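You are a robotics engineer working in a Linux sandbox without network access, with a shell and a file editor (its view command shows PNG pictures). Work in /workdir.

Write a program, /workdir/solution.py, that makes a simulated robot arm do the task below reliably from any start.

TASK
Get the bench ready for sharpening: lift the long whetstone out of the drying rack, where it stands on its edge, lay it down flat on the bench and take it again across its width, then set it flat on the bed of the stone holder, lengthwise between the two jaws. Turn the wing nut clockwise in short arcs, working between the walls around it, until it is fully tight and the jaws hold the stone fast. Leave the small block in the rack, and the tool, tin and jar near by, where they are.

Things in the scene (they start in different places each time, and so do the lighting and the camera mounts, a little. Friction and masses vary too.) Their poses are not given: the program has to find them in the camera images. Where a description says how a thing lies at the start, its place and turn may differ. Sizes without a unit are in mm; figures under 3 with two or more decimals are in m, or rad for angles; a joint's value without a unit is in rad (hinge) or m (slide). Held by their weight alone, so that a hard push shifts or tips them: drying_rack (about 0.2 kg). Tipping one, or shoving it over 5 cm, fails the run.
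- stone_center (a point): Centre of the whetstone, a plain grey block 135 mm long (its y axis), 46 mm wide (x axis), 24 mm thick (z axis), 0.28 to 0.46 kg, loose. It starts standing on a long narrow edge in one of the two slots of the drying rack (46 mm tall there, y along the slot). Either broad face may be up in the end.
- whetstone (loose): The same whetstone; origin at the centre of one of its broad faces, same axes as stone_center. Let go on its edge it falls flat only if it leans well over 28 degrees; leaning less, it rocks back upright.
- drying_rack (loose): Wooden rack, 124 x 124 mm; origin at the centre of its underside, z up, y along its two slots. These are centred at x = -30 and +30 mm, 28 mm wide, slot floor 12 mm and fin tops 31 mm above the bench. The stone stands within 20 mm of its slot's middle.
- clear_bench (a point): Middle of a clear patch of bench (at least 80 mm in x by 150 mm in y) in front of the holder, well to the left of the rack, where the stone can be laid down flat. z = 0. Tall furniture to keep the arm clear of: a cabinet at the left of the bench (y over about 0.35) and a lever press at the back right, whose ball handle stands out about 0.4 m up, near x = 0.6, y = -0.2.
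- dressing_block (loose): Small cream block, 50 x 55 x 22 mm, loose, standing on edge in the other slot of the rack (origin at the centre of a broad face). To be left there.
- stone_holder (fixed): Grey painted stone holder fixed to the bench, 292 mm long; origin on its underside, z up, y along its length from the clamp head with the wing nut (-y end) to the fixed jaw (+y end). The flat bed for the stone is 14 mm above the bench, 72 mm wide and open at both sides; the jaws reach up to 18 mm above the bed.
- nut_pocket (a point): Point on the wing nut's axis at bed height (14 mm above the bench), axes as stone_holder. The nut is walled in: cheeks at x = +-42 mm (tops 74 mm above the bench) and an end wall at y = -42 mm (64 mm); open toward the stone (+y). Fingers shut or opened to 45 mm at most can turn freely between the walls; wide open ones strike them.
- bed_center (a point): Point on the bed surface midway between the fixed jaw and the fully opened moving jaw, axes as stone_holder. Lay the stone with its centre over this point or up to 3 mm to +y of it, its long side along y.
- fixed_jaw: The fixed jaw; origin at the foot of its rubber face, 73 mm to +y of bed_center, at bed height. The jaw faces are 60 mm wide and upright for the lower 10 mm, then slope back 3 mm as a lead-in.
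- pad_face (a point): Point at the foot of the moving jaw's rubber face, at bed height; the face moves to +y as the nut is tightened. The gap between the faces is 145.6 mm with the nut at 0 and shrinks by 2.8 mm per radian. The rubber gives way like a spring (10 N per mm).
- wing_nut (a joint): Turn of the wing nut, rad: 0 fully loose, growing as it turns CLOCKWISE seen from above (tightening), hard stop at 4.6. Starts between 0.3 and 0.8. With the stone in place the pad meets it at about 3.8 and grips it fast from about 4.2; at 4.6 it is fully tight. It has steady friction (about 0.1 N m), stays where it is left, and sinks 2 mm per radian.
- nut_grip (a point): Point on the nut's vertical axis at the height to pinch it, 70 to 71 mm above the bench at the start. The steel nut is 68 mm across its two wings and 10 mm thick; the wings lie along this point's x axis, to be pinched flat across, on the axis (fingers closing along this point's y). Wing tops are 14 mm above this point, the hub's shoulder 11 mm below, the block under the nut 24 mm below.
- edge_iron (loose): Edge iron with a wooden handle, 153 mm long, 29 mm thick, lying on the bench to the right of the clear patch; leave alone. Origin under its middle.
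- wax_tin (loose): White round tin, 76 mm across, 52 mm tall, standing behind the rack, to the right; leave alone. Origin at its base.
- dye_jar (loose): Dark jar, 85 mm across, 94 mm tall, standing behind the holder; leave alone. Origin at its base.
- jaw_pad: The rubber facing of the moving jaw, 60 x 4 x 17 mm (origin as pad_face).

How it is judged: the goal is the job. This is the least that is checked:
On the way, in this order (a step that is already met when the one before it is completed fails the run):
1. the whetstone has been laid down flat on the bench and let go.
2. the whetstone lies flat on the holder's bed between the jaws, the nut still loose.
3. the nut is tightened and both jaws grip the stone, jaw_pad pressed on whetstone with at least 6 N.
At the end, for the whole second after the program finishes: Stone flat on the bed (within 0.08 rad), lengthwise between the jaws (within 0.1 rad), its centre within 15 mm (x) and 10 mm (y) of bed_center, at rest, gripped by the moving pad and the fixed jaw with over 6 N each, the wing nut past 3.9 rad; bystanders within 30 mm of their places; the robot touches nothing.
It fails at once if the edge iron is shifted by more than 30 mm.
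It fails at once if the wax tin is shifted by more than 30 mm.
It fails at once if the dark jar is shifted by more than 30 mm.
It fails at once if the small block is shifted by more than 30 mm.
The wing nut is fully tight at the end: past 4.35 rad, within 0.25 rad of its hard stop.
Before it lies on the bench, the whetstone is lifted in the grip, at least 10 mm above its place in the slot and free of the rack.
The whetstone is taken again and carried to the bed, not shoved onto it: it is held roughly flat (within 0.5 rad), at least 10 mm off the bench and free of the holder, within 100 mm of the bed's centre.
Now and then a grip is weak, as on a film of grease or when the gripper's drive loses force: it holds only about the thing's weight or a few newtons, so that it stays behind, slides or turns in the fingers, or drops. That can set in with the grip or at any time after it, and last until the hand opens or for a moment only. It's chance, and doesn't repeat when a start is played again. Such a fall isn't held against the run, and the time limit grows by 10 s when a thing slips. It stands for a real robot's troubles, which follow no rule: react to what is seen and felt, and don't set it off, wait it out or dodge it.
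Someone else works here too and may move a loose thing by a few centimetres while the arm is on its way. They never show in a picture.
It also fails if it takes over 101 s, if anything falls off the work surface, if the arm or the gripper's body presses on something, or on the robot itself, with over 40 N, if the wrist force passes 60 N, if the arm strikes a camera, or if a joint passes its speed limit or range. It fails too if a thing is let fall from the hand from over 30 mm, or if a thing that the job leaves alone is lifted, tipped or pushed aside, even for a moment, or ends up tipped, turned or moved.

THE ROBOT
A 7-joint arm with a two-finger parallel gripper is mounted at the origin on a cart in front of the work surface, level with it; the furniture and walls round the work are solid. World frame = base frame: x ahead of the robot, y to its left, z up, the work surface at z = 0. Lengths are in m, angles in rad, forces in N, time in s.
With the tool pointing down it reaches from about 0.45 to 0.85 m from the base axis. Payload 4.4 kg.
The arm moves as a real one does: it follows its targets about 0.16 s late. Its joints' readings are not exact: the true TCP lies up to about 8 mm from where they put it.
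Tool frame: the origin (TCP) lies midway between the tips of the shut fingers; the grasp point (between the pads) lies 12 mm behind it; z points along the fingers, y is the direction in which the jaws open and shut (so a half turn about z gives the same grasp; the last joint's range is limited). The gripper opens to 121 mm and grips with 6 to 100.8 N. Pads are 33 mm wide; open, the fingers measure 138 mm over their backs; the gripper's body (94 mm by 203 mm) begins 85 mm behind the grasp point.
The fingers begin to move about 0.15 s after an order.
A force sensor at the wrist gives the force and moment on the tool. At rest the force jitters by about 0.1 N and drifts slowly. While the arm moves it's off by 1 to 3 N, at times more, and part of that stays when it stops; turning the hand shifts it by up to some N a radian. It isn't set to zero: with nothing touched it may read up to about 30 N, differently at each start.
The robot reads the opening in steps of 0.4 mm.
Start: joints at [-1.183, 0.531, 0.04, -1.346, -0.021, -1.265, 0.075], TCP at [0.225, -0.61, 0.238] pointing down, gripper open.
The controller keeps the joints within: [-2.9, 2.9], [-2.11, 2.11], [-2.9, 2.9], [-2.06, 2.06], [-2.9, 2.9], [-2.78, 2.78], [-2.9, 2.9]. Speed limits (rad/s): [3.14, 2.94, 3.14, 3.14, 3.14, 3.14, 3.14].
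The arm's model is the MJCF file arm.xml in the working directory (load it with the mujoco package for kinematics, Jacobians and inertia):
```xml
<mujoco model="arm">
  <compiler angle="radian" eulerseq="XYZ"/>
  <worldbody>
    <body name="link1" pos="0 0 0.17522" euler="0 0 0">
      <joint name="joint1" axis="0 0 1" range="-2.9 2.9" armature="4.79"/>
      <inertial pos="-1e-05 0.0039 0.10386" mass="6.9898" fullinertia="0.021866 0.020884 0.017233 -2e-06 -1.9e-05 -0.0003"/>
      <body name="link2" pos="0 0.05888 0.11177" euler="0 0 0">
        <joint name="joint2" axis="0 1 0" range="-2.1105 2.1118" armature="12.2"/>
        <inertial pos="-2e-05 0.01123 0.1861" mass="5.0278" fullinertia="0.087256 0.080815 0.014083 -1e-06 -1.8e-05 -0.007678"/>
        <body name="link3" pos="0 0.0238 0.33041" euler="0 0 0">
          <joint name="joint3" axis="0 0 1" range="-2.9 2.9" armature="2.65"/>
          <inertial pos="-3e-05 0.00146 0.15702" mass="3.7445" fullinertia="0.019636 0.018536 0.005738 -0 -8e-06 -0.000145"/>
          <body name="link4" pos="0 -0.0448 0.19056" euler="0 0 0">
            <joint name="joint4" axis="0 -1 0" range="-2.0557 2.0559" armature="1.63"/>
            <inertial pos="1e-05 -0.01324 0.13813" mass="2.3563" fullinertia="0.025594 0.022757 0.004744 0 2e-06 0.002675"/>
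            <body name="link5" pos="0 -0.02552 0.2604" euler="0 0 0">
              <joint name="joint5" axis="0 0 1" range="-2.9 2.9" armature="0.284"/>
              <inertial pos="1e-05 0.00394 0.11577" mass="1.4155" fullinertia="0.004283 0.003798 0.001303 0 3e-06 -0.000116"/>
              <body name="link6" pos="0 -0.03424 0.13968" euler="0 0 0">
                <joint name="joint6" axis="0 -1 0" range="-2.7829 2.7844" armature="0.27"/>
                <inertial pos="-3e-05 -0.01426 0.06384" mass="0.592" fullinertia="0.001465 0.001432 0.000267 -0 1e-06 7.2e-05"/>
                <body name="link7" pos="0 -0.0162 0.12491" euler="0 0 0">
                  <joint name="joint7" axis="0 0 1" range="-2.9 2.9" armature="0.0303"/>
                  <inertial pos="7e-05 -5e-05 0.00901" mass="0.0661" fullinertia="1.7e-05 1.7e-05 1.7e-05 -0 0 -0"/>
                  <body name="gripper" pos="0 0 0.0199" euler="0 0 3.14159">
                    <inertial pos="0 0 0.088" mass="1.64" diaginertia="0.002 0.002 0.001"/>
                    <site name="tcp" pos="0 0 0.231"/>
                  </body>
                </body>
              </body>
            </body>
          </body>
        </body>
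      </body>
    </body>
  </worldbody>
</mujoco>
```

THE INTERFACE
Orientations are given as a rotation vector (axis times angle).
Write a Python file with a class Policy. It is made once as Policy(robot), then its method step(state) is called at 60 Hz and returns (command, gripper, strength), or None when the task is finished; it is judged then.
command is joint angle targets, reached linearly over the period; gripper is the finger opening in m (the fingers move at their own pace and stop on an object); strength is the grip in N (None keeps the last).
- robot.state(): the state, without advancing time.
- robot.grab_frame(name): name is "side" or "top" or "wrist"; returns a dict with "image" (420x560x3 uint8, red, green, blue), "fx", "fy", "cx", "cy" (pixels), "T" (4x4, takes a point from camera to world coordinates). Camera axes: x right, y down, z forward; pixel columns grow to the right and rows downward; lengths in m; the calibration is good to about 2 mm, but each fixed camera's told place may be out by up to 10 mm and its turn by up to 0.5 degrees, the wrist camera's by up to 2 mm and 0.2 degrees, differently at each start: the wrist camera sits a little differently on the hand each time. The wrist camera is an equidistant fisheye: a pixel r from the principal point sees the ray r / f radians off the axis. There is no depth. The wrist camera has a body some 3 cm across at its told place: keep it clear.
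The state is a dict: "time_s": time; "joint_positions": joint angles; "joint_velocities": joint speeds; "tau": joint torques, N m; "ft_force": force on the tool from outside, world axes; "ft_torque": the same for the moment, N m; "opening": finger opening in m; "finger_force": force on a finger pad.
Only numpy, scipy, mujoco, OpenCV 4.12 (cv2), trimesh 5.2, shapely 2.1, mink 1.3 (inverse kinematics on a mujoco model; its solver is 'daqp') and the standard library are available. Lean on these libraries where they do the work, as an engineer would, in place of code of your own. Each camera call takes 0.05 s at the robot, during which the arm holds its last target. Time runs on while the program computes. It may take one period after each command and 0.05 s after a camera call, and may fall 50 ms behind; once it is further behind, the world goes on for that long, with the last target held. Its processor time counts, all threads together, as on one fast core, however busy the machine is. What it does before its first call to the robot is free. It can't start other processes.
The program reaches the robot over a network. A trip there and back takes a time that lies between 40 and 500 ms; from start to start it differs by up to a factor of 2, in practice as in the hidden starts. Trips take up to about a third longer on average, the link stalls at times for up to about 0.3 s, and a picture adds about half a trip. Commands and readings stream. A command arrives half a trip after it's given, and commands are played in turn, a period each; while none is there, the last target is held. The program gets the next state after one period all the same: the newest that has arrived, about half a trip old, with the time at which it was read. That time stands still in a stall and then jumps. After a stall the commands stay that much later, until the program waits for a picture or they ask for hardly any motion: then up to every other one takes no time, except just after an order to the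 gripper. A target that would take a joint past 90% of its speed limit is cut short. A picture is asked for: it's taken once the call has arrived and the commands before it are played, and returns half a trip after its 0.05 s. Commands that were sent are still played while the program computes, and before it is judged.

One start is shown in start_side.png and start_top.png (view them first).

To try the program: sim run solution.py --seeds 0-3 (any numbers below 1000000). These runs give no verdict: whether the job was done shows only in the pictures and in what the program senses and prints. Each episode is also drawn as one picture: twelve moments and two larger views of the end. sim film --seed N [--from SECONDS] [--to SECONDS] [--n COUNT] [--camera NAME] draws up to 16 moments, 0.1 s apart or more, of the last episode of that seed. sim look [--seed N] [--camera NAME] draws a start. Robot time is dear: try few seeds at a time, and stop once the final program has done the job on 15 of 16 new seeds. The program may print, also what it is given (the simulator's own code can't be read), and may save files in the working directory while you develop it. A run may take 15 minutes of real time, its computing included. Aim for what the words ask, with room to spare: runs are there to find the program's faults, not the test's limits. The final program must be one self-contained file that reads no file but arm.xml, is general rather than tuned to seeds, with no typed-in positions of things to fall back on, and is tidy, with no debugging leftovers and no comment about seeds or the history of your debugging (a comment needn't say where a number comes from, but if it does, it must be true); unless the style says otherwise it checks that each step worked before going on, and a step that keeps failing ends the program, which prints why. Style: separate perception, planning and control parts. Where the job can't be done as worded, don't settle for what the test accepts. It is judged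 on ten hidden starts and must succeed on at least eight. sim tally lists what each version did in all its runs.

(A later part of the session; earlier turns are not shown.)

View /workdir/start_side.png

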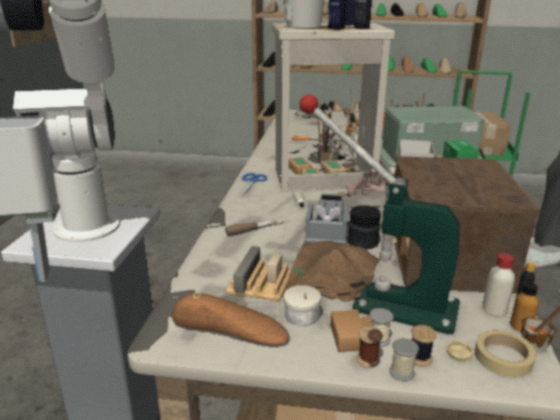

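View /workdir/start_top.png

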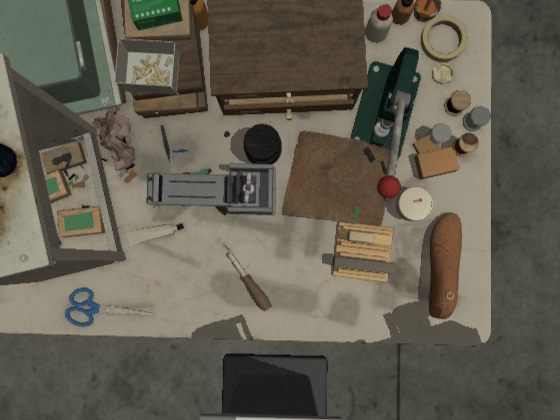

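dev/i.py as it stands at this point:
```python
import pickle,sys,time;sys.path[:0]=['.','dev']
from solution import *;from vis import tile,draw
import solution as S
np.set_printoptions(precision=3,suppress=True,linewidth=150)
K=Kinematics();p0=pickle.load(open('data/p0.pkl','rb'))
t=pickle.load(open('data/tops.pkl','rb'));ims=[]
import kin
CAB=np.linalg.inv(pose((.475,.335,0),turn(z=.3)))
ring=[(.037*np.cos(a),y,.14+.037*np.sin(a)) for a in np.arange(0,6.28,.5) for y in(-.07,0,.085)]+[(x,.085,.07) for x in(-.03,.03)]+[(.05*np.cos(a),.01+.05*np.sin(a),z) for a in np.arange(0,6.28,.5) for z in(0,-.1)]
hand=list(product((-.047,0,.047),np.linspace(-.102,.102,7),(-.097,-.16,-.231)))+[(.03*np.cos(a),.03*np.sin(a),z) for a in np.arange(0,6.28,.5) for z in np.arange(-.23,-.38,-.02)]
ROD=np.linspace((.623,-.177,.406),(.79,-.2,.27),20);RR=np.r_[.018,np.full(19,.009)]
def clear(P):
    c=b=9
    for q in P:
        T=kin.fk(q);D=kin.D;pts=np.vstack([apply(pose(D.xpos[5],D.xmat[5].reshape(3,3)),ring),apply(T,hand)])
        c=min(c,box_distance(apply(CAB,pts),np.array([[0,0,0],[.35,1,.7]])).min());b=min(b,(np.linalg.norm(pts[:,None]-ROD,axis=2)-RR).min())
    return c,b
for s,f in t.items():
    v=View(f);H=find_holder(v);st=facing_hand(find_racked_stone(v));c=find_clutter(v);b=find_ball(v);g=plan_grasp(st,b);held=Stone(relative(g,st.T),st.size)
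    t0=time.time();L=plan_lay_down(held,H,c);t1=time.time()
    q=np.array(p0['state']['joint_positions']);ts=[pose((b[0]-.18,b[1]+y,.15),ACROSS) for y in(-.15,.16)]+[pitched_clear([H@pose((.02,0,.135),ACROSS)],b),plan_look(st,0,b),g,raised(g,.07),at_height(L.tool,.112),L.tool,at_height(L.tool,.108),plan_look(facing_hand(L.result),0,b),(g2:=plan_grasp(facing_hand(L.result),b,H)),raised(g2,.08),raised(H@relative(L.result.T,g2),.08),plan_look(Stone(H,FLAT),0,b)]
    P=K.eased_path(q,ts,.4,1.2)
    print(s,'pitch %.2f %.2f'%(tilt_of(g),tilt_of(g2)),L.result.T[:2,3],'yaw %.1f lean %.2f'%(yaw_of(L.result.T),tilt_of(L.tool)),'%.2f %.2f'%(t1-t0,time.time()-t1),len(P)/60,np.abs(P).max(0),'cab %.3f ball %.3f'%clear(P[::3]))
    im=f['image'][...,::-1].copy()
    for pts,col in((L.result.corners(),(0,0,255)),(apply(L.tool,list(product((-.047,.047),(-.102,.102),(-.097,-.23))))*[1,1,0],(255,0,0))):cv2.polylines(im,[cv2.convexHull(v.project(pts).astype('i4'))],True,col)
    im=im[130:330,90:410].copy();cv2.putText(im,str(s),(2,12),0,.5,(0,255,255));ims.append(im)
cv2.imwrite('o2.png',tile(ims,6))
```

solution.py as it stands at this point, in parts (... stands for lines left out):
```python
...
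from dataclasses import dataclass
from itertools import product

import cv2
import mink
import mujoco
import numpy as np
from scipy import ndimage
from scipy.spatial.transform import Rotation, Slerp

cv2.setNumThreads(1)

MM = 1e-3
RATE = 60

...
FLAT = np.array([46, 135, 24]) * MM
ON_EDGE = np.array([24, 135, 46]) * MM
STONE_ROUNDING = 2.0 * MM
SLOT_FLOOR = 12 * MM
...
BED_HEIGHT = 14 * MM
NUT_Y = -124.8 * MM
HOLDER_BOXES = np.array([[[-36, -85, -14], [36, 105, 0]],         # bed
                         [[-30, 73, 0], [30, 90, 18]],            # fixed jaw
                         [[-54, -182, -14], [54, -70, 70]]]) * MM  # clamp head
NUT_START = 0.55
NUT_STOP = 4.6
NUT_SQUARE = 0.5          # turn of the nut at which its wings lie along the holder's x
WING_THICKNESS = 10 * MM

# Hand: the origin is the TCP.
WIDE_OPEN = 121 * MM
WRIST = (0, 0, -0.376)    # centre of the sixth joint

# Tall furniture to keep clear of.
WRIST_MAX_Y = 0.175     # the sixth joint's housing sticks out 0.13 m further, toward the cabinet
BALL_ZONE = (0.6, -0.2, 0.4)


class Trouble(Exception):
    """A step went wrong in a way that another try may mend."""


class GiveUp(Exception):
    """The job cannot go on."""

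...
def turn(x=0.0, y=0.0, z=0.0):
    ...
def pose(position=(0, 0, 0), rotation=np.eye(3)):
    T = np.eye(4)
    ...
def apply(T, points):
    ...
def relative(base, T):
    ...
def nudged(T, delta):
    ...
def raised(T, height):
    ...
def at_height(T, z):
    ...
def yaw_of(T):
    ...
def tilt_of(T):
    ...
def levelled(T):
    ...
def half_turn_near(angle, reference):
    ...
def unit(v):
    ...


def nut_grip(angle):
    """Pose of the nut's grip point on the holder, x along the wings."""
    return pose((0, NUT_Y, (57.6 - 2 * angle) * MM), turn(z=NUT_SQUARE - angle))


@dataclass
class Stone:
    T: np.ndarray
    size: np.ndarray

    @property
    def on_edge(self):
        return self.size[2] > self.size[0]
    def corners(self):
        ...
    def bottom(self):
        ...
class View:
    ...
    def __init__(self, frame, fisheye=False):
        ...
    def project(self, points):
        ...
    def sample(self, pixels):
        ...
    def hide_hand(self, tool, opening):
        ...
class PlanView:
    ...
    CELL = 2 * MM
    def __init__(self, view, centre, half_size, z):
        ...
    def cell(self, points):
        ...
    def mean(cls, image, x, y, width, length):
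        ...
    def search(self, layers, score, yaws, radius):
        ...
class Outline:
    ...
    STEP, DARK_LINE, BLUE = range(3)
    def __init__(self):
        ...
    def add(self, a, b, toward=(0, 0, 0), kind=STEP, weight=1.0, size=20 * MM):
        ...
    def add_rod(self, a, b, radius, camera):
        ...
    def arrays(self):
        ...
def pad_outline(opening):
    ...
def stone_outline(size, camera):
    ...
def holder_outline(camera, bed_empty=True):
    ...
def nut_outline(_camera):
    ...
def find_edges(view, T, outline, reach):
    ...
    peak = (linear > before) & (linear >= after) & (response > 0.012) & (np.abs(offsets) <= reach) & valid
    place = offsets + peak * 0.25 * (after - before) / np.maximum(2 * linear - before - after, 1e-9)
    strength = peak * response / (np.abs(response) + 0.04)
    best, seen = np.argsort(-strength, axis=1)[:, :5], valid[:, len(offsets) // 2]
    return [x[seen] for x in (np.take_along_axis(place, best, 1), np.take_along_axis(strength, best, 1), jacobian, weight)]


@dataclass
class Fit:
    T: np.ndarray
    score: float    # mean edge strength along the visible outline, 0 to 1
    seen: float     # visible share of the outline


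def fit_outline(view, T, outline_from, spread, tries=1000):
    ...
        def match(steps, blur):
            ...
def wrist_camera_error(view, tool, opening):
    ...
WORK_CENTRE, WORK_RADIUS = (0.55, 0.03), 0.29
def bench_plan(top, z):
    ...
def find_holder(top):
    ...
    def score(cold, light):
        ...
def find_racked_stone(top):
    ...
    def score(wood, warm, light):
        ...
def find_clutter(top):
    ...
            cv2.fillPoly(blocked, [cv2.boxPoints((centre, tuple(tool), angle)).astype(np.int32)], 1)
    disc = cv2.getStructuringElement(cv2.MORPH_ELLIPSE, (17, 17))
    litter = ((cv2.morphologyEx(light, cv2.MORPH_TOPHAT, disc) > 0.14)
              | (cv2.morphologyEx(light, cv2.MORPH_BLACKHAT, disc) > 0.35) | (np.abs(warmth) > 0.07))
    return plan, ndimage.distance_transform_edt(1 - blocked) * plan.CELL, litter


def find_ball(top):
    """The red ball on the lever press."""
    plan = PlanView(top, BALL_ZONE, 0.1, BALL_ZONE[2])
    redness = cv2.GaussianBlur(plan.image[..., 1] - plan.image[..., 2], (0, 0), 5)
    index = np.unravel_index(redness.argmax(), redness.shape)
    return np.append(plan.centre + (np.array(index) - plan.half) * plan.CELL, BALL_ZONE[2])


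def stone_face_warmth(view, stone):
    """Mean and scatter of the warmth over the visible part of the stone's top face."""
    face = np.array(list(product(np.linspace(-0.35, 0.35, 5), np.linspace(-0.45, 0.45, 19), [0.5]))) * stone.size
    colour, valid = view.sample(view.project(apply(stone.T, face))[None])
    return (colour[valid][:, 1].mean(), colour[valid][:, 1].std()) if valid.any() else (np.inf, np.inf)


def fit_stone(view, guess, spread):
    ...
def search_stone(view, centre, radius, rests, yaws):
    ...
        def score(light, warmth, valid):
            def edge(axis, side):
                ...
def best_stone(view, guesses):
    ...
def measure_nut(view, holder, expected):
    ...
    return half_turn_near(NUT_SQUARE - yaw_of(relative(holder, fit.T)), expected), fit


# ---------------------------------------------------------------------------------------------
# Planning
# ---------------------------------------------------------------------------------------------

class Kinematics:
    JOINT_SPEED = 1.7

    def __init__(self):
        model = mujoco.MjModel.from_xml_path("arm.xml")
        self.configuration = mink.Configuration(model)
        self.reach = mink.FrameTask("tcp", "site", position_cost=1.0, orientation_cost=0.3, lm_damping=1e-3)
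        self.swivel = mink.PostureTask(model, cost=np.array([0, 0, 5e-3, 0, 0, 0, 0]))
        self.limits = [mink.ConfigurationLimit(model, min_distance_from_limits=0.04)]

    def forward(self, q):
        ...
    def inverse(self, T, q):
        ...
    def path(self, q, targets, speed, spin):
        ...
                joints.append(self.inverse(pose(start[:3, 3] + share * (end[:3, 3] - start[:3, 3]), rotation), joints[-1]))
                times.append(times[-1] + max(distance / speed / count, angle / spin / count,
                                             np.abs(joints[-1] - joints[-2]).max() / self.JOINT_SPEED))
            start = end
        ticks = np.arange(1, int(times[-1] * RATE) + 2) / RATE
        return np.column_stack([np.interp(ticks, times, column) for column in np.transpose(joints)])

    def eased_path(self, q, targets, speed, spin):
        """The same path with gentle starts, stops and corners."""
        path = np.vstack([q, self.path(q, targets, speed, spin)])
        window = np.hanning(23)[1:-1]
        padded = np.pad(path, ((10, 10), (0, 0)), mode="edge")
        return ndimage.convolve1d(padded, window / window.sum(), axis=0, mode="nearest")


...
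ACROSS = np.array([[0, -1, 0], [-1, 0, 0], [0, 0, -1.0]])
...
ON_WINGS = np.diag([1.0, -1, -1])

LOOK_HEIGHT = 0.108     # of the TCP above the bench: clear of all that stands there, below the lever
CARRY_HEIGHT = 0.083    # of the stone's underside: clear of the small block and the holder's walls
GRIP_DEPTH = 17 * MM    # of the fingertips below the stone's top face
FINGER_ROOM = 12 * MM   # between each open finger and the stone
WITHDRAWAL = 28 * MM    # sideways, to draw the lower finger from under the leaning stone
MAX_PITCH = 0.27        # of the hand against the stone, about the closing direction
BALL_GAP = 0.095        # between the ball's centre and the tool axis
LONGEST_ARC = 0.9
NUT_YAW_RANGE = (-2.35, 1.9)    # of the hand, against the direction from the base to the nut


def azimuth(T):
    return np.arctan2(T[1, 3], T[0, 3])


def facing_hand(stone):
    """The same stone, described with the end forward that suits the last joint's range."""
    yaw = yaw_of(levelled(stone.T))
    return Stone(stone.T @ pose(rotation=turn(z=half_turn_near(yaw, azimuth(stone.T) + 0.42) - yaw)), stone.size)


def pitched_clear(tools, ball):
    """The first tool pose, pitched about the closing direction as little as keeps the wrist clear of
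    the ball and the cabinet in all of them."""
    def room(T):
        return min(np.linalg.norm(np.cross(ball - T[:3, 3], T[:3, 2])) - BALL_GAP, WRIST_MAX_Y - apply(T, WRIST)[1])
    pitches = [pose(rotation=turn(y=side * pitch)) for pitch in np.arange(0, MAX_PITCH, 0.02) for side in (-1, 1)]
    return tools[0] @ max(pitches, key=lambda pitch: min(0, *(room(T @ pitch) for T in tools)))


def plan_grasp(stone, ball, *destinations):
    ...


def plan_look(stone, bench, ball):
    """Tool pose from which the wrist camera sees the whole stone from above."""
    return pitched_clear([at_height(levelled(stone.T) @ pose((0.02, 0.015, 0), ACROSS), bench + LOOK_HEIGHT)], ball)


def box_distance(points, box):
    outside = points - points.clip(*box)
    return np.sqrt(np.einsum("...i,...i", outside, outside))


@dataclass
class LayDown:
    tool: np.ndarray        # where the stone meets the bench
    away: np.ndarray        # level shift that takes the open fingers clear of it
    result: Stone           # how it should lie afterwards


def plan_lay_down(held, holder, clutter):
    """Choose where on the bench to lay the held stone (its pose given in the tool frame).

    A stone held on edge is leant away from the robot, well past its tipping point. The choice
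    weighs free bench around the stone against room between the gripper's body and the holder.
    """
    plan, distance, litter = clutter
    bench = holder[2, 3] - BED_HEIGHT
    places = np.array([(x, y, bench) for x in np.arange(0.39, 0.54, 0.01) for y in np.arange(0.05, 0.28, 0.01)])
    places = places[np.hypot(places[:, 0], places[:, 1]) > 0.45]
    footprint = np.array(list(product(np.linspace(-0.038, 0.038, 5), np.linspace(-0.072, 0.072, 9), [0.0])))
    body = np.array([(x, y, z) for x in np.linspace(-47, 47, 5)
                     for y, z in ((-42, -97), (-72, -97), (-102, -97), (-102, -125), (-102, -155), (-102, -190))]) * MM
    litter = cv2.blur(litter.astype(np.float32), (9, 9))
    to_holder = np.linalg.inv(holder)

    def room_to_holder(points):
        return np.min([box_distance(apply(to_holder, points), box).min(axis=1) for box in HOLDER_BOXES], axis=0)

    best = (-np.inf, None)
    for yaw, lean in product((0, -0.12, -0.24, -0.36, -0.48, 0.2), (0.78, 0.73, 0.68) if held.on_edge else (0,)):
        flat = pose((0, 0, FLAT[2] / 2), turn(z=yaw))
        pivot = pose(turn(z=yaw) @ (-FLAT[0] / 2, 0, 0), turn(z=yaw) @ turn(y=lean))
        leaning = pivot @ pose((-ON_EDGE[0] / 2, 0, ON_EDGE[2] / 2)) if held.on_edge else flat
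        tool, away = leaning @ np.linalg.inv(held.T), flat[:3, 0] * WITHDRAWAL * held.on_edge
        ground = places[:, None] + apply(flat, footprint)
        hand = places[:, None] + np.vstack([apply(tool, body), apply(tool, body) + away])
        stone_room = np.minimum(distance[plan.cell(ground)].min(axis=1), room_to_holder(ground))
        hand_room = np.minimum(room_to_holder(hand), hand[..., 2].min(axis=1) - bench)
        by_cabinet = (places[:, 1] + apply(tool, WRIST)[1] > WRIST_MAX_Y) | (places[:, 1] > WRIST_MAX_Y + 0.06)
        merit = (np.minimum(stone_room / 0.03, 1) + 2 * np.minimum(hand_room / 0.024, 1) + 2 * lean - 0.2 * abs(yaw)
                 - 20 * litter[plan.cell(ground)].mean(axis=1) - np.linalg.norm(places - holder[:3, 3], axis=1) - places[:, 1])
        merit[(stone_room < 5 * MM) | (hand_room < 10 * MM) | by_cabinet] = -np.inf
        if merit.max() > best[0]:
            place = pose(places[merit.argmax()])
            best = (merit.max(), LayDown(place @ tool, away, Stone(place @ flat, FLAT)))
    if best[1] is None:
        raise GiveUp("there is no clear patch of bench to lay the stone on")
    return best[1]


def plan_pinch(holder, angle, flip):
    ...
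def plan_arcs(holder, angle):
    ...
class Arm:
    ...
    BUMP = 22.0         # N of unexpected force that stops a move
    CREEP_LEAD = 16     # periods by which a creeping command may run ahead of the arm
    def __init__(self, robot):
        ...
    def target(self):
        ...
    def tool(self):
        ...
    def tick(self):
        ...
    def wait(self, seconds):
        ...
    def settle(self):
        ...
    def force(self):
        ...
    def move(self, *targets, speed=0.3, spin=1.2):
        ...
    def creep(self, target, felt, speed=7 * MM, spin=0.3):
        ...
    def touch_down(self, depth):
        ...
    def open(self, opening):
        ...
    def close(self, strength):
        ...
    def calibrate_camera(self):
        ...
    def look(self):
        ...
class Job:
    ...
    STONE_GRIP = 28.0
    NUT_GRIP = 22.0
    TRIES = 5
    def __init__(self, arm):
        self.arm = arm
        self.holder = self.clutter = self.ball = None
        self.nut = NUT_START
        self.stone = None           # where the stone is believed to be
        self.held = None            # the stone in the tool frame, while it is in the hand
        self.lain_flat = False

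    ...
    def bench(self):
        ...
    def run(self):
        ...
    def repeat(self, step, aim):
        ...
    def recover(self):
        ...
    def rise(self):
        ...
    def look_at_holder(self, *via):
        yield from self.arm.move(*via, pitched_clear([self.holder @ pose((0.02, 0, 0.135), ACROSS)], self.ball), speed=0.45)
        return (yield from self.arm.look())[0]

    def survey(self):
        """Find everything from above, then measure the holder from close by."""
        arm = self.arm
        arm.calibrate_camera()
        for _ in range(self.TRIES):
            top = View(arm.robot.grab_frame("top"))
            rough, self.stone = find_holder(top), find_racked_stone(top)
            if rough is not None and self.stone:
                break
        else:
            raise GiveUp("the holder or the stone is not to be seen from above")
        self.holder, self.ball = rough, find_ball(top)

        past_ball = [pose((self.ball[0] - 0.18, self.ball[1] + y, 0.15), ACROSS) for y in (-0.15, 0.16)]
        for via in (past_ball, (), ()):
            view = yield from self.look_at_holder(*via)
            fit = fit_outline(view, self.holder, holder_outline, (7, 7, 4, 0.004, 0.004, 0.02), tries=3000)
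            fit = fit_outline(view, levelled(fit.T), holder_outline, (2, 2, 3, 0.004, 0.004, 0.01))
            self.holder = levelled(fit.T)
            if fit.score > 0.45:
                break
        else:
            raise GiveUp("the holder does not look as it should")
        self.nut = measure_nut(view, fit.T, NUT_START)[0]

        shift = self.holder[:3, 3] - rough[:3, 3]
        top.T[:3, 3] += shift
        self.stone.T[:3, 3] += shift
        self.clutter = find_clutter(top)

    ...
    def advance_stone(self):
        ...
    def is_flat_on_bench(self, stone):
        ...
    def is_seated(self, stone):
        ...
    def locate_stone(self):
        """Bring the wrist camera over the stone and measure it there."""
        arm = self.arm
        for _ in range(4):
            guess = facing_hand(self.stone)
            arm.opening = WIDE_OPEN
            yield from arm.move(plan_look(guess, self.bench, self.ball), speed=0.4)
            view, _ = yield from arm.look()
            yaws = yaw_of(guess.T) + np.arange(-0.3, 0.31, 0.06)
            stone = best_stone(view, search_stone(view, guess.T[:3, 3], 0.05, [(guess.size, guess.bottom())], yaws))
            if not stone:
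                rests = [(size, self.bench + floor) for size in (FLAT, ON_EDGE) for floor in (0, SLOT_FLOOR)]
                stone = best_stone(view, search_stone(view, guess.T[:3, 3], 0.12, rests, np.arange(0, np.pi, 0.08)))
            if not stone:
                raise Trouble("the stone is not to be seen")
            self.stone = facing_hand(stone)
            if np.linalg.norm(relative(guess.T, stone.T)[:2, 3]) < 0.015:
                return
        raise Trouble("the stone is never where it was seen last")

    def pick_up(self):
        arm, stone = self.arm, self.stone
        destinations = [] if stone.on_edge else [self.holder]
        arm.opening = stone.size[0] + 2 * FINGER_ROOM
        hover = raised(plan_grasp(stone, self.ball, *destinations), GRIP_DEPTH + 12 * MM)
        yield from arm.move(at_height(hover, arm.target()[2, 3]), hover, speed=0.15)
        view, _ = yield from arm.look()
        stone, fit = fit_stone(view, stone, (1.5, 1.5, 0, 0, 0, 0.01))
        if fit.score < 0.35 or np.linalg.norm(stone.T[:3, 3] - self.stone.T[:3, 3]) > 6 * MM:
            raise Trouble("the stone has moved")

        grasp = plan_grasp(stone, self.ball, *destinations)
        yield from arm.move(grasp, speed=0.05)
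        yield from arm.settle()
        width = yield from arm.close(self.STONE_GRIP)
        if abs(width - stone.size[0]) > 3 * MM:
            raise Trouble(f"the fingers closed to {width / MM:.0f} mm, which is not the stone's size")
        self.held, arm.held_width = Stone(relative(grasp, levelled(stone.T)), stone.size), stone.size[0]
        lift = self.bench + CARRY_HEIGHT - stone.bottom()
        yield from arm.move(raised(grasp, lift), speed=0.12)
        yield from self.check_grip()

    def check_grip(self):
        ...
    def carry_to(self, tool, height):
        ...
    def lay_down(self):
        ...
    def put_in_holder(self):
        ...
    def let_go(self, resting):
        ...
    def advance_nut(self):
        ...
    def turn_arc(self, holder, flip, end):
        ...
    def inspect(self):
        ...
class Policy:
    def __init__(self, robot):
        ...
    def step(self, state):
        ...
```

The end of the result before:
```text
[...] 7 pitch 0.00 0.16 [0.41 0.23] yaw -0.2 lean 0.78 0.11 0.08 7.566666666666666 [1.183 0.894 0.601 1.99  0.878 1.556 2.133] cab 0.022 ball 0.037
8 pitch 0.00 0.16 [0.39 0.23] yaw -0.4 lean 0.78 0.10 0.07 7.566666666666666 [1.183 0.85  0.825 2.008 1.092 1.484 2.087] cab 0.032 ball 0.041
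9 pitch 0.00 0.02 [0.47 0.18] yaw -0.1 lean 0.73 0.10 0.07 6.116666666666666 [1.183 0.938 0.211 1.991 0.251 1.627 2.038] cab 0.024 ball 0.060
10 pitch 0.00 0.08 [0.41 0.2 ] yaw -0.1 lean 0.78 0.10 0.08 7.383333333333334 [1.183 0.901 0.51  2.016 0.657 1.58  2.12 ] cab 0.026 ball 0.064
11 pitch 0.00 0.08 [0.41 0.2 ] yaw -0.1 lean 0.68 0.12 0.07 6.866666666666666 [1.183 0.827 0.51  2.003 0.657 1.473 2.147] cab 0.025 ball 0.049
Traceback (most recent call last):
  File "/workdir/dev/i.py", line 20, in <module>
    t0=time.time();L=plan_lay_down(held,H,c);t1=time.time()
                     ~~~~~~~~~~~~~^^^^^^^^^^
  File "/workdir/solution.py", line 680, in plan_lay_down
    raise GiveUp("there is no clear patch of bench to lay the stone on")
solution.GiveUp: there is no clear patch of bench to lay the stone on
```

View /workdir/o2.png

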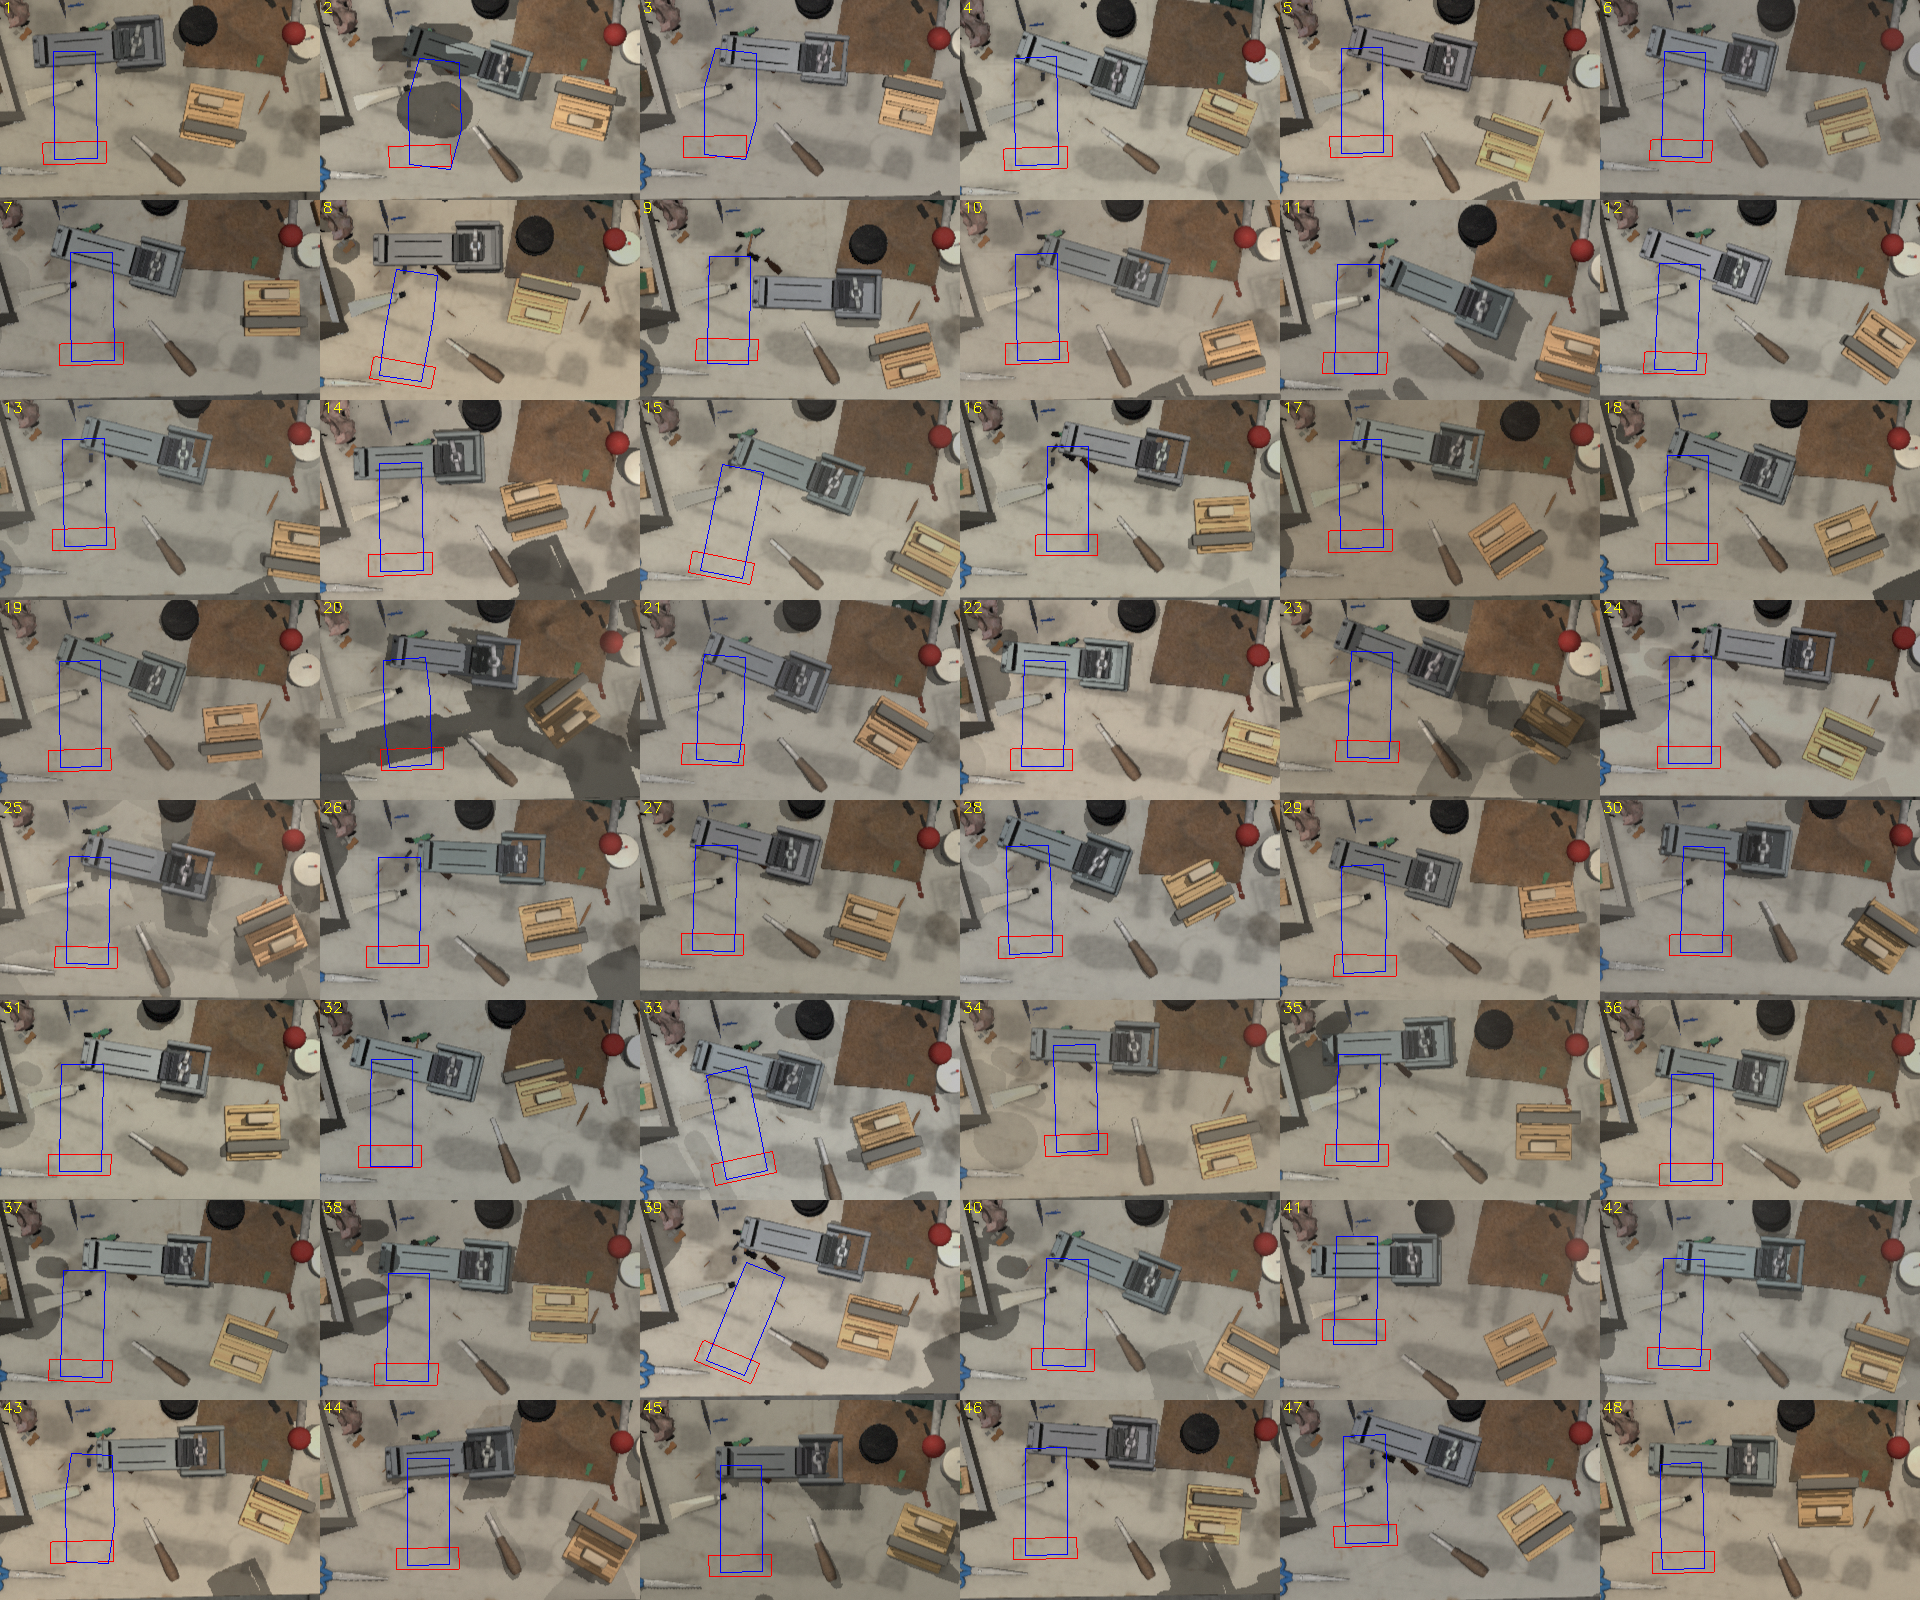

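```bash
cd /workdir; python - <<'E'
s=open('solution.py').read()
a=s.index("# Tall furniture");b=s.index("class Trouble")
s=s[:a]+'''# Keep-out shapes for the tall furniture.
CABINET_CORNER, CABINET_YAW, CABINET_SIZE = (0.475, 0.335, 0), 0.3, np.array([0.35, 0.6, 0.7])
LEVER_BALL, LEVER_PIVOT = (0.622, -0.177, 0.406), (0.79, -0.2, 0.27)


'''+s[b:]
a=s.index("def find_ball");b=s.index("def stone_face_warmth");s=s[:a]+s[b:]
a=s.index("class Kinematics");b=s.index("    def eased_path")
s=s[:a]+'''CABINET = pose(CABINET_CORNER, turn(z=CABINET_YAW))


def arm_among_furniture():
    """The arm's model with rough shapes for its outer links (group 1) and the tall furniture (group 2)."""
    spec, shape = mujoco.MjSpec.from_file("arm.xml"), mujoco.mjtGeom
    for body, group, geoms in (
            (spec.body("link5"), 1, [dict(type=shape.mjGEOM_CYLINDER, size=[0.038, 0, 0], fromto=[0, -0.07, 0.14, 0, 0.085, 0.14]),
                                     dict(type=shape.mjGEOM_BOX, size=[0.03, 0.04, 0.03], pos=[0, 0.045, 0.1]),
                                     dict(type=shape.mjGEOM_CAPSULE, size=[0.05, 0, 0], fromto=[0, 0.01, -0.2, 0, 0.01, 0.02])]),
            (spec.body("gripper"), 1, [dict(type=shape.mjGEOM_CAPSULE, size=[0.032, 0, 0], fromto=[0, 0, -0.14, 0, 0, 0]),
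                                       dict(type=shape.mjGEOM_BOX, size=[0.047, 0.102, 0.063], pos=[0, 0, 0.071]),
                                       dict(type=shape.mjGEOM_SPHERE, size=[0.03, 0, 0], pos=[0.081, 0.02, 0.02])]),
            (spec.worldbody, 2, [dict(type=shape.mjGEOM_BOX, size=CABINET_SIZE / 2, pos=apply(CABINET, CABINET_SIZE / 2),
                                      quat=Rotation.from_matrix(CABINET[:3, :3]).as_quat(scalar_first=True)),
                                 dict(type=shape.mjGEOM_SPHERE, size=[0.019, 0, 0], pos=LEVER_BALL),
                                 dict(type=shape.mjGEOM_CAPSULE, size=[0.009, 0, 0], fromto=LEVER_BALL + LEVER_PIVOT)])):
        for geom in geoms:
            body.add_geom(group=group, **geom)
    return spec.compile()


class Kinematics:
    JOINT_SPEED = 1.7
    ROOM = 25 * MM      # kept between the arm and the furniture
    BOWS = np.array([(0, 0, 0), (0, -3, 0), (-3, 2, 0), (0, -6, 0), (-6, 4, 0), (0, -10, 0)]) * 0.01

    def __init__(self):
        self.model = model = arm_among_furniture()
        self.pairs = list(product(np.flatnonzero(model.geom_group == 1), np.flatnonzero(model.geom_group == 2)))
        self.configuration = mink.Configuration(model)
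        self.reach = mink.FrameTask("tcp", "site", position_cost=1.0, orientation_cost=0.3, lm_damping=0.1)
        self.swivel = mink.PostureTask(model, cost=np.array([0, 0, 5e-3, 0, 0, 0, 0]))
        self.limits = [mink.ConfigurationLimit(model, min_distance_from_limits=0.04)]

    def forward(self, q):
        self.configuration.update(q)
        return self.configuration.get_transform_frame_to_world("tcp", "site").as_matrix()

    def inverse(self, T, q):
        """Joint angles for the tool pose T, starting from q; None if it is out of reach.

        Near the base the elbow would fold past its limit, so there it is swung out to the side.
        """
        wrist_reach = np.linalg.norm(apply(T, WRIST) - SHOULDER)
        self.swivel.set_target(np.array([0, 0, -0.2 * np.logaddexp(0, (0.505 - wrist_reach) / 0.02), 0, 0, 0, 0]))
        self.reach.set_target(mink.SE3.from_matrix(T))
        self.configuration.update(q)
        for _ in range(20):
            step = mink.solve_ik(self.configuration, [self.reach, self.swivel], 1.0, "daqp", damping=1e-7, limits=self.limits)
            self.configuration.integrate_inplace(step * min(1, 0.5 / (np.abs(step).max() + 1e-9)), 1.0)
            if np.abs(step).max() < 2e-3:
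                break
        error = self.reach.compute_error(self.configuration)
        if np.linalg.norm(error[:3]) < 2 * MM and np.linalg.norm(error[3:]) < 0.03:
            return self.configuration.q.copy()
        return None

    def room(self, q):
        """Distance from the arm to the furniture, up to ROOM."""
        if q is None:
            return -np.inf
        self.configuration.update(q)
        return min(mujoco.mj_geomDistance(self.model, self.configuration.data, a, b, self.ROOM, None) for a, b in self.pairs)

    def leg(self, q, start, end):
        """Joint angles along a line between two tool poses, bowed aside if furniture is in the way."""
        rotations = Rotation.from_matrix([start[:3, :3], end[:3, :3]])
        distance, angle = np.linalg.norm(end[:3, 3] - start[:3, 3]), (rotations[0].inv() * rotations[1]).magnitude()
        shares = np.linspace(0, 1, int(max(distance / 0.02, angle / 0.1)) + 2)[1:]
        line = start[:3, 3] + np.outer(shares, end[:3, 3] - start[:3, 3])
        for bow in self.BOWS:
            joints = [q]
            for point, rotation in zip(line + np.outer(np.sin(np.pi * shares), bow), Slerp([0, 1], rotations)(shares).as_matrix()):
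                if joints[-1] is not None:
                    joints.append(self.inverse(pose(point, rotation), joints[-1]))
            room = [self.room(q) for q in joints]
            if min(room) > max(3 * MM, min(room[0], room[-1]) - 5 * MM):
                return joints[1:], distance, angle
        raise GiveUp(f"the arm cannot get to {end[:3, 3].round(3)}")

    def path(self, q, targets, speed, spin):
        """Joint angles for each period on the way through the tool poses, at steady speed."""
        joints, times = [q], [0.0]
        for start, end in zip([self.forward(q), *targets], targets):
            leg, distance, angle = self.leg(joints[-1], start, end)
            for q in leg:
                times.append(times[-1] + max(max(distance / speed, angle / spin) / len(leg),
                                             np.abs(q - joints[-1]).max() / self.JOINT_SPEED))
                joints.append(q)
        ticks = np.arange(1, int(times[-1] * RATE) + 2) / RATE
        return np.column_stack([np.interp(ticks, times, column) for column in np.transpose(joints)])

    def pitched_clear(self, *tools):
        """The first tool pose, pitched about the closing direction as little as leaves the arm room in all."""
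        best, most_room = None, -np.inf
        for pitch in sorted(np.arange(-MAX_PITCH, MAX_PITCH + 0.01, 0.04), key=abs):
            pitched = [T @ pose(rotation=turn(y=pitch)) for T in tools]
            room = min(self.room(self.inverse(T, self.rough_joints(T))) for T in pitched)
            if best is None or room > most_room + 1 * MM:
                best, most_room = pitched[0], room
            if room >= self.ROOM:
                break
        return best

    @staticmethod
    def rough_joints(T):
        """A start for `inverse` when the tool points about downward."""
        return np.array([azimuth(T), 0.5, 0, -1.7, 0, -0.9, np.clip(azimuth(T) - yaw_of(T), -2.8, 2.8)])

'''+s[b:]
a=s.index("def pitched_clear(tools");b=s.index("def box_distance")
s=s[:a]+'''def plan_grasp(kinematics, stone, bench, *destinations):
    """Tool pose that takes the stone from above, across its middle, and suits the poses it is to go to."""
    grip = pose((0, 0, stone.size[2] / 2 - GRIP_DEPTH), ACROSS)
    tools = [levelled(T) @ grip for T in (stone.T, *destinations)]
    tool = kinematics.pitched_clear(*tools, *(at_height(T, bench + LOOK_HEIGHT) for T in tools))
    return raised(tool, 8 * MM * tilt_of(tool))


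def plan_look(kinematics, stone, bench):
    """Tool pose from which the wrist camera sees the whole stone from above."""
    return kinematics.pitched_clear(at_height(levelled(stone.T) @ pose((0.01, 0.015, 0), ACROSS), bench + LOOK_HEIGHT))


'''+s[b:]
s=s.replace("MAX_PITCH = 0.27 ","MAX_PITCH = 0.28 ").replace("BALL_GAP = 0.095        # between the ball's centre and the tool axis\n","")
s=s.replace("WRIST = (0, 0, -0.376)    # centre of the sixth joint\n","WRIST = (0, 0, -0.376)      # on the sixth joint's axis\nWRIST_HOUSING = 0.135       # how far that joint sticks out to the arm's left\nSHOULDER = (0, 0, 0.287)    # in the world\n")
s=s.replace("by_cabinet = (places[:, 1] + apply(tool, WRIST)[1] > WRIST_MAX_Y) | (places[:, 1] > WRIST_MAX_Y + 0.06)","by_cabinet = apply(np.linalg.inv(CABINET), places + apply(tool, WRIST))[:, 1] > -WRIST_HOUSING - Kinematics.ROOM")
s=s.replace("np.arange(0.05, 0.28, 0.01)","np.arange(0.05, 0.255, 0.01)")
s=s.replace("pitched_clear([self.holder @ pose((0.02, 0, 0.135), ACROSS)], self.ball)","self.arm.kinematics.pitched_clear(self.holder @ pose((0.02, 0, 0.135), ACROSS))")
s=s.replace("plan_grasp(stone, self.ball, *destinations)","plan_grasp(arm.kinematics, stone, self.bench, *destinations)").replace("plan_look(guess, self.bench, self.ball)","plan_look(arm.kinematics, guess, self.bench)")
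s=s.replace("self.holder = self.clutter = self.ball = None","self.holder = self.clutter = None").replace("self.holder, self.ball = rough, find_ball(top)","self.holder = rough")
s=s.replace("(self.ball[0] - 0.18, self.ball[1] + y, 0.15)","(LEVER_BALL[0] - 0.18, LEVER_BALL[1] + y, 0.15)")
s=s.replace('''        hover = raised(plan_grasp(arm.kinematics, stone, self.bench, *destinations), GRIP_DEPTH + 12 * MM)
''','''        grip = relative(levelled(stone.T), plan_grasp(arm.kinematics, stone, self.bench, *destinations))
        hover = raised(levelled(stone.T) @ grip, GRIP_DEPTH + 12 * MM)
''').replace("grasp = plan_grasp(arm.kinematics, stone, self.bench, *destinations)","grasp = levelled(stone.T) @ grip")
open('solution.py','w').write(s)
s=open('dev/i.py').read()
s=s.replace("b=find_ball(v);g=plan_grasp(st,b)","b=LEVER_BALL;g=plan_grasp(K,st,0)").replace("pitched_clear([H@pose((.02,0,.135),ACROSS)],b)","K.pitched_clear(H@pose((.02,0,.135),ACROSS))").replace("plan_look(st,0,b)","plan_look(K,st,0)").replace("plan_look(facing_hand(L.result),0,b)","plan_look(K,facing_hand(L.result),0)").replace("plan_grasp(facing_hand(L.result),b,H)","plan_grasp(K,facing_hand(L.result),0,H)").replace("plan_look(Stone(H,FLAT),0,b)","plan_look(K,Stone(H,FLAT),0)")
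open('dev/i.py','w').write(s)
E
python dev/i.py
```

```text
Traceback (most recent call last):
  File "/workdir/dev/i.py", line 22, in <module>
    P=K.eased_path(q,ts,.4,1.2)
  File "/workdir/solution.py", line 631, in eased_path
    path = np.vstack([q, self.path(q, targets, speed, spin)])
                         ~~~~~~~~~^^^^^^^^^^^^^^^^^^^^^^^^^
  File "/workdir/solution.py", line 604, in path
    leg, distance, angle = self.leg(joints[-1], start, end)
                           ~~~~~~~~^^^^^^^^^^^^^^^^^^^^^^^^
  File "/workdir/solution.py", line 598, in leg
    raise GiveUp(f"the arm cannot get to {end[:3, 3].round(3)}")
solution.GiveUp: the arm cannot get to [0.432 0.264 0.108]
```

```bash
cd /workdir; cat > dev/k.py <<'E'
import sys;sys.path[:0]=['.','dev']
from solution import *
np.set_printoptions(precision=3,suppress=True,linewidth=170)
K=Kinematics();K.ROOM=.1
for x,y in((.42,.26),(.42,.23),(.39,.23),(.47,.23),(.645,.245)):
  for z in (.01,.108):
    r=[]
    for p in np.arange(-.28,.29,.08):
        T=pose((x,y,z),ACROSS)@pose(rotation=turn(y=p));q=K.inverse(T,K.rough_joints(T));r.append((K.room(q),np.nan if q is None else q[2]))
    print(x,y,z,np.array(r).T[0],np.array(r).T[1])
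E
python dev/k.py
```

```text
0.42 0.26 0.01 [ 0.047  0.019  0.021  0.     0.     0.002 -0.015 -0.032] [-0.507 -0.398 -0.288 -0.188 -0.108 -0.055 -0.026 -0.011]
0.42 0.26 0.108 [ 0.048  0.044  0.     0.032  0.     0.    -0.015 -0.032] [-0.272 -0.185 -0.114 -0.064 -0.033 -0.016 -0.008 -0.004]
0.42 0.23 0.01 [ 0.     0.048  0.019  0.037  0.049  0.032  0.015 -0.002] [-0.595 -0.497 -0.391 -0.285 -0.188 -0.11  -0.058 -0.028]
0.42 0.23 0.108 [ 0.075  0.052  0.056  0.062  0.049  0.032  0.    -0.002] [-0.341 -0.254 -0.175 -0.11  -0.064 -0.035 -0.018 -0.009]
0.39 0.23 0.01 [ 0.     0.058  0.032  0.04   0.049  0.032  0.015 -0.002] [-0.868 -0.758 -0.636 -0.505 -0.373 -0.249 -0.147 -0.076]
0.39 0.23 0.108 [ 0.     0.064  0.07   0.062  0.049  0.032  0.015 -0.002] [-0.575 -0.465 -0.354 -0.249 -0.161 -0.094 -0.05  -0.026]
0.47 0.23 0.01 [ 0.069  0.039  0.01   0.012  0.     0.005 -0.012 -0.034] [-0.202 -0.147 -0.098 -0.06  -0.033 -0.017 -0.009 -0.004]
0.47 0.23 0.108 [ 0.068  0.039  0.016  0.019  0.015  0.003 -0.013 -0.034] [-0.078 -0.05  -0.03  -0.017 -0.01  -0.005 -0.003 -0.001]
0.645 0.245 0.01 [ 0.089  0.067  0.04   0.013 -0.018 -0.047 -0.075 -0.101] [-0. -0. -0.  0.  0. -0. -0. -0.]
0.645 0.245 0.108 [ 0.     0.067  0.04   0.012 -0.018 -0.047 -0.075 -0.102] [-0.  0. -0. -0. -0.  0.  0. -0.]
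```

```bash
cd /workdir; python - <<'E'
s=open('solution.py').read()
a=s.index("CABINET = pose(CABINET_CORNER");b=s.index("class Kinematics")
s=s[:a]+'''def box_distance(points, box):
    outside = points - points.clip(*box)
    return np.sqrt(np.einsum("...i,...i", outside, outside))


# Keep-out shapes for the tall furniture, and rough shapes of the outer links. Spheres are (x, y, z, radius).
CABINET = pose((0.475, 0.335, 0), turn(z=0.3))
CABINET_BOX = np.array([[0, 0, 0], [0.35, 0.6, 0.7]])
LEVER_SPHERES = np.column_stack([np.linspace((0.622, -0.177, 0.406), (0.79, -0.2, 0.27), 20), [0.019] + [0.01] * 19])
LINK5_SPHERES = np.array([(0, 0.01, z, 0.05) for z in (-0.15, -0.1, -0.05, 0, 0.05)]
                         + [(0, y, 0.14, 0.038) for y in (-0.045, 0, 0.045)] + [(0, 0.06, 0.095, 0.03)]
                         + [(0.026 * np.cos(a), 0.075, 0.14 + 0.026 * np.sin(a), 0.012) for a in np.arange(8) * np.pi / 4])
HAND_BOX = np.array([[-47, -102, -225], [47, 102, -97]]) * MM
HAND_SPHERES = np.array([(0, 0, z, 0.033) for z in np.arange(-0.25, -0.38, -0.03)] + [(0.081, 0.02, -0.21, 0.03)]
                        + [(*corner, 0) for corner in product(*HAND_BOX.T)])


'''+s[b:]
a=s.index("def box_distance",s.index("def plan_look"));b=s.index("@dataclass\nclass LayDown");s=s[:a]+s[b:]
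a=s.index("# Keep-out shapes for the tall furniture.\n");b=s.index("class Trouble");s=s[:a].rstrip()+"\n\n\n"+s[b:]
s=s.replace('''        self.model = model = arm_among_furniture()
        self.pairs = list(product(np.flatnonzero(model.geom_group == 1), np.flatnonzero(model.geom_group == 2)))
''','''        model = mujoco.MjModel.from_xml_path("arm.xml")
''')
s=s.replace('''        self.configuration.update(q)
        return min(mujoco.mj_geomDistance(self.model, self.configuration.data, a, b, self.ROOM, None) for a, b in self.pairs)
''','''        tool = self.forward(q)
        link5 = self.configuration.get_transform_frame_to_world("link5", "body").as_matrix()
        centres = np.vstack([apply(link5, LINK5_SPHERES[:, :3]), apply(tool, HAND_SPHERES[:, :3])])
        radii = np.append(LINK5_SPHERES[:, 3], HAND_SPHERES[:, 3])
        lever, lever_radii = LEVER_SPHERES[:, :3], LEVER_SPHERES[:, 3]
        return min(self.ROOM,
                   np.min(box_distance(apply(np.linalg.inv(CABINET), centres), CABINET_BOX) - radii),
                   np.min(box_distance(apply(np.linalg.inv(tool), lever), HAND_BOX) - lever_radii),
                   np.min(cdist(centres, lever) - radii[:, None] - lever_radii))
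''')
s=s.replace("from scipy.spatial.transform","from scipy.spatial.distance import cdist\nfrom scipy.spatial.transform")
s=s.replace("(LEVER_BALL[0] - 0.18, LEVER_BALL[1] + y, 0.15)","LEVER_SPHERES[0, :3] + (-0.18, y, -0.255)")
open('solution.py','w').write(s)
E
sed -i 's/b=LEVER_BALL/b=LEVER_SPHERES[0]/' dev/i.py; python dev/k.py; python dev/i.py
```

```text
0.42 0.26 0.01 [0.048 0.02  0.024 0.044 0.032 0.015 0.    0.   ] [-0.507 -0.398 -0.288 -0.188 -0.108 -0.055 -0.026 -0.011]
0.42 0.26 0.108 [0.051 0.045 0.052 0.044 0.032 0.015 0.    0.   ] [-0.272 -0.185 -0.114 -0.064 -0.033 -0.016 -0.008 -0.004]
0.42 0.23 0.01 [0.081 0.048 0.021 0.038 0.052 0.043 0.027 0.012] [-0.595 -0.497 -0.391 -0.285 -0.188 -0.11  -0.058 -0.028]
0.42 0.23 0.108 [0.077 0.055 0.056 0.065 0.058 0.043 0.027 0.012] [-0.341 -0.254 -0.175 -0.11  -0.064 -0.035 -0.018 -0.009]
0.39 0.23 0.01 [0.088 0.059 0.033 0.043 0.052 0.035 0.019 0.003] [-0.868 -0.758 -0.636 -0.505 -0.373 -0.249 -0.147 -0.076]
0.39 0.23 0.108 [0.086 0.068 0.072 0.064 0.052 0.035 0.019 0.003] [-0.575 -0.465 -0.354 -0.249 -0.161 -0.094 -0.05  -0.026]
0.47 0.23 0.01 [ 0.072  0.04   0.01   0.014  0.019  0.006 -0.01  -0.03 ] [-0.202 -0.147 -0.098 -0.06  -0.033 -0.017 -0.009 -0.004]
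0.47 0.23 0.108 [ 0.069  0.04   0.019  0.02   0.019  0.004 -0.01  -0.03 ] [-0.078 -0.05  -0.03  -0.017 -0.01  -0.005 -0.003 -0.001]
0.645 0.245 0.01 [ 0.089  0.068  0.04   0.012 -0.012 -0.037 -0.038 -0.05 ] [-0. -0. -0.  0.  0. -0. -0. -0.]
0.645 0.245 0.108 [ 0.089  0.067  0.04   0.011 -0.012 -0.037 -0.038 -0.049] [-0.  0. -0. -0. -0.  0.  0. -0.]
Traceback (most recent call last):
  File "/workdir/dev/i.py", line 22, in <module>
    P=K.eased_path(q,ts,.4,1.2)
  File "/workdir/solution.py", line 629, in eased_path
    path = np.vstack([q, self.path(q, targets, speed, spin)])
                         ~~~~~~~~~^^^^^^^^^^^^^^^^^^^^^^^^^
  File "/workdir/solution.py", line 602, in path
    leg, distance, angle = self.leg(joints[-1], start, end)
                           ~~~~~~~~^^^^^^^^^^^^^^^^^^^^^^^^
  File "/workdir/solution.py", line 596, in leg
    raise GiveUp(f"the arm cannot get to {end[:3, 3].round(3)}")
solution.GiveUp: the arm cannot get to [0.432 0.264 0.108]
```

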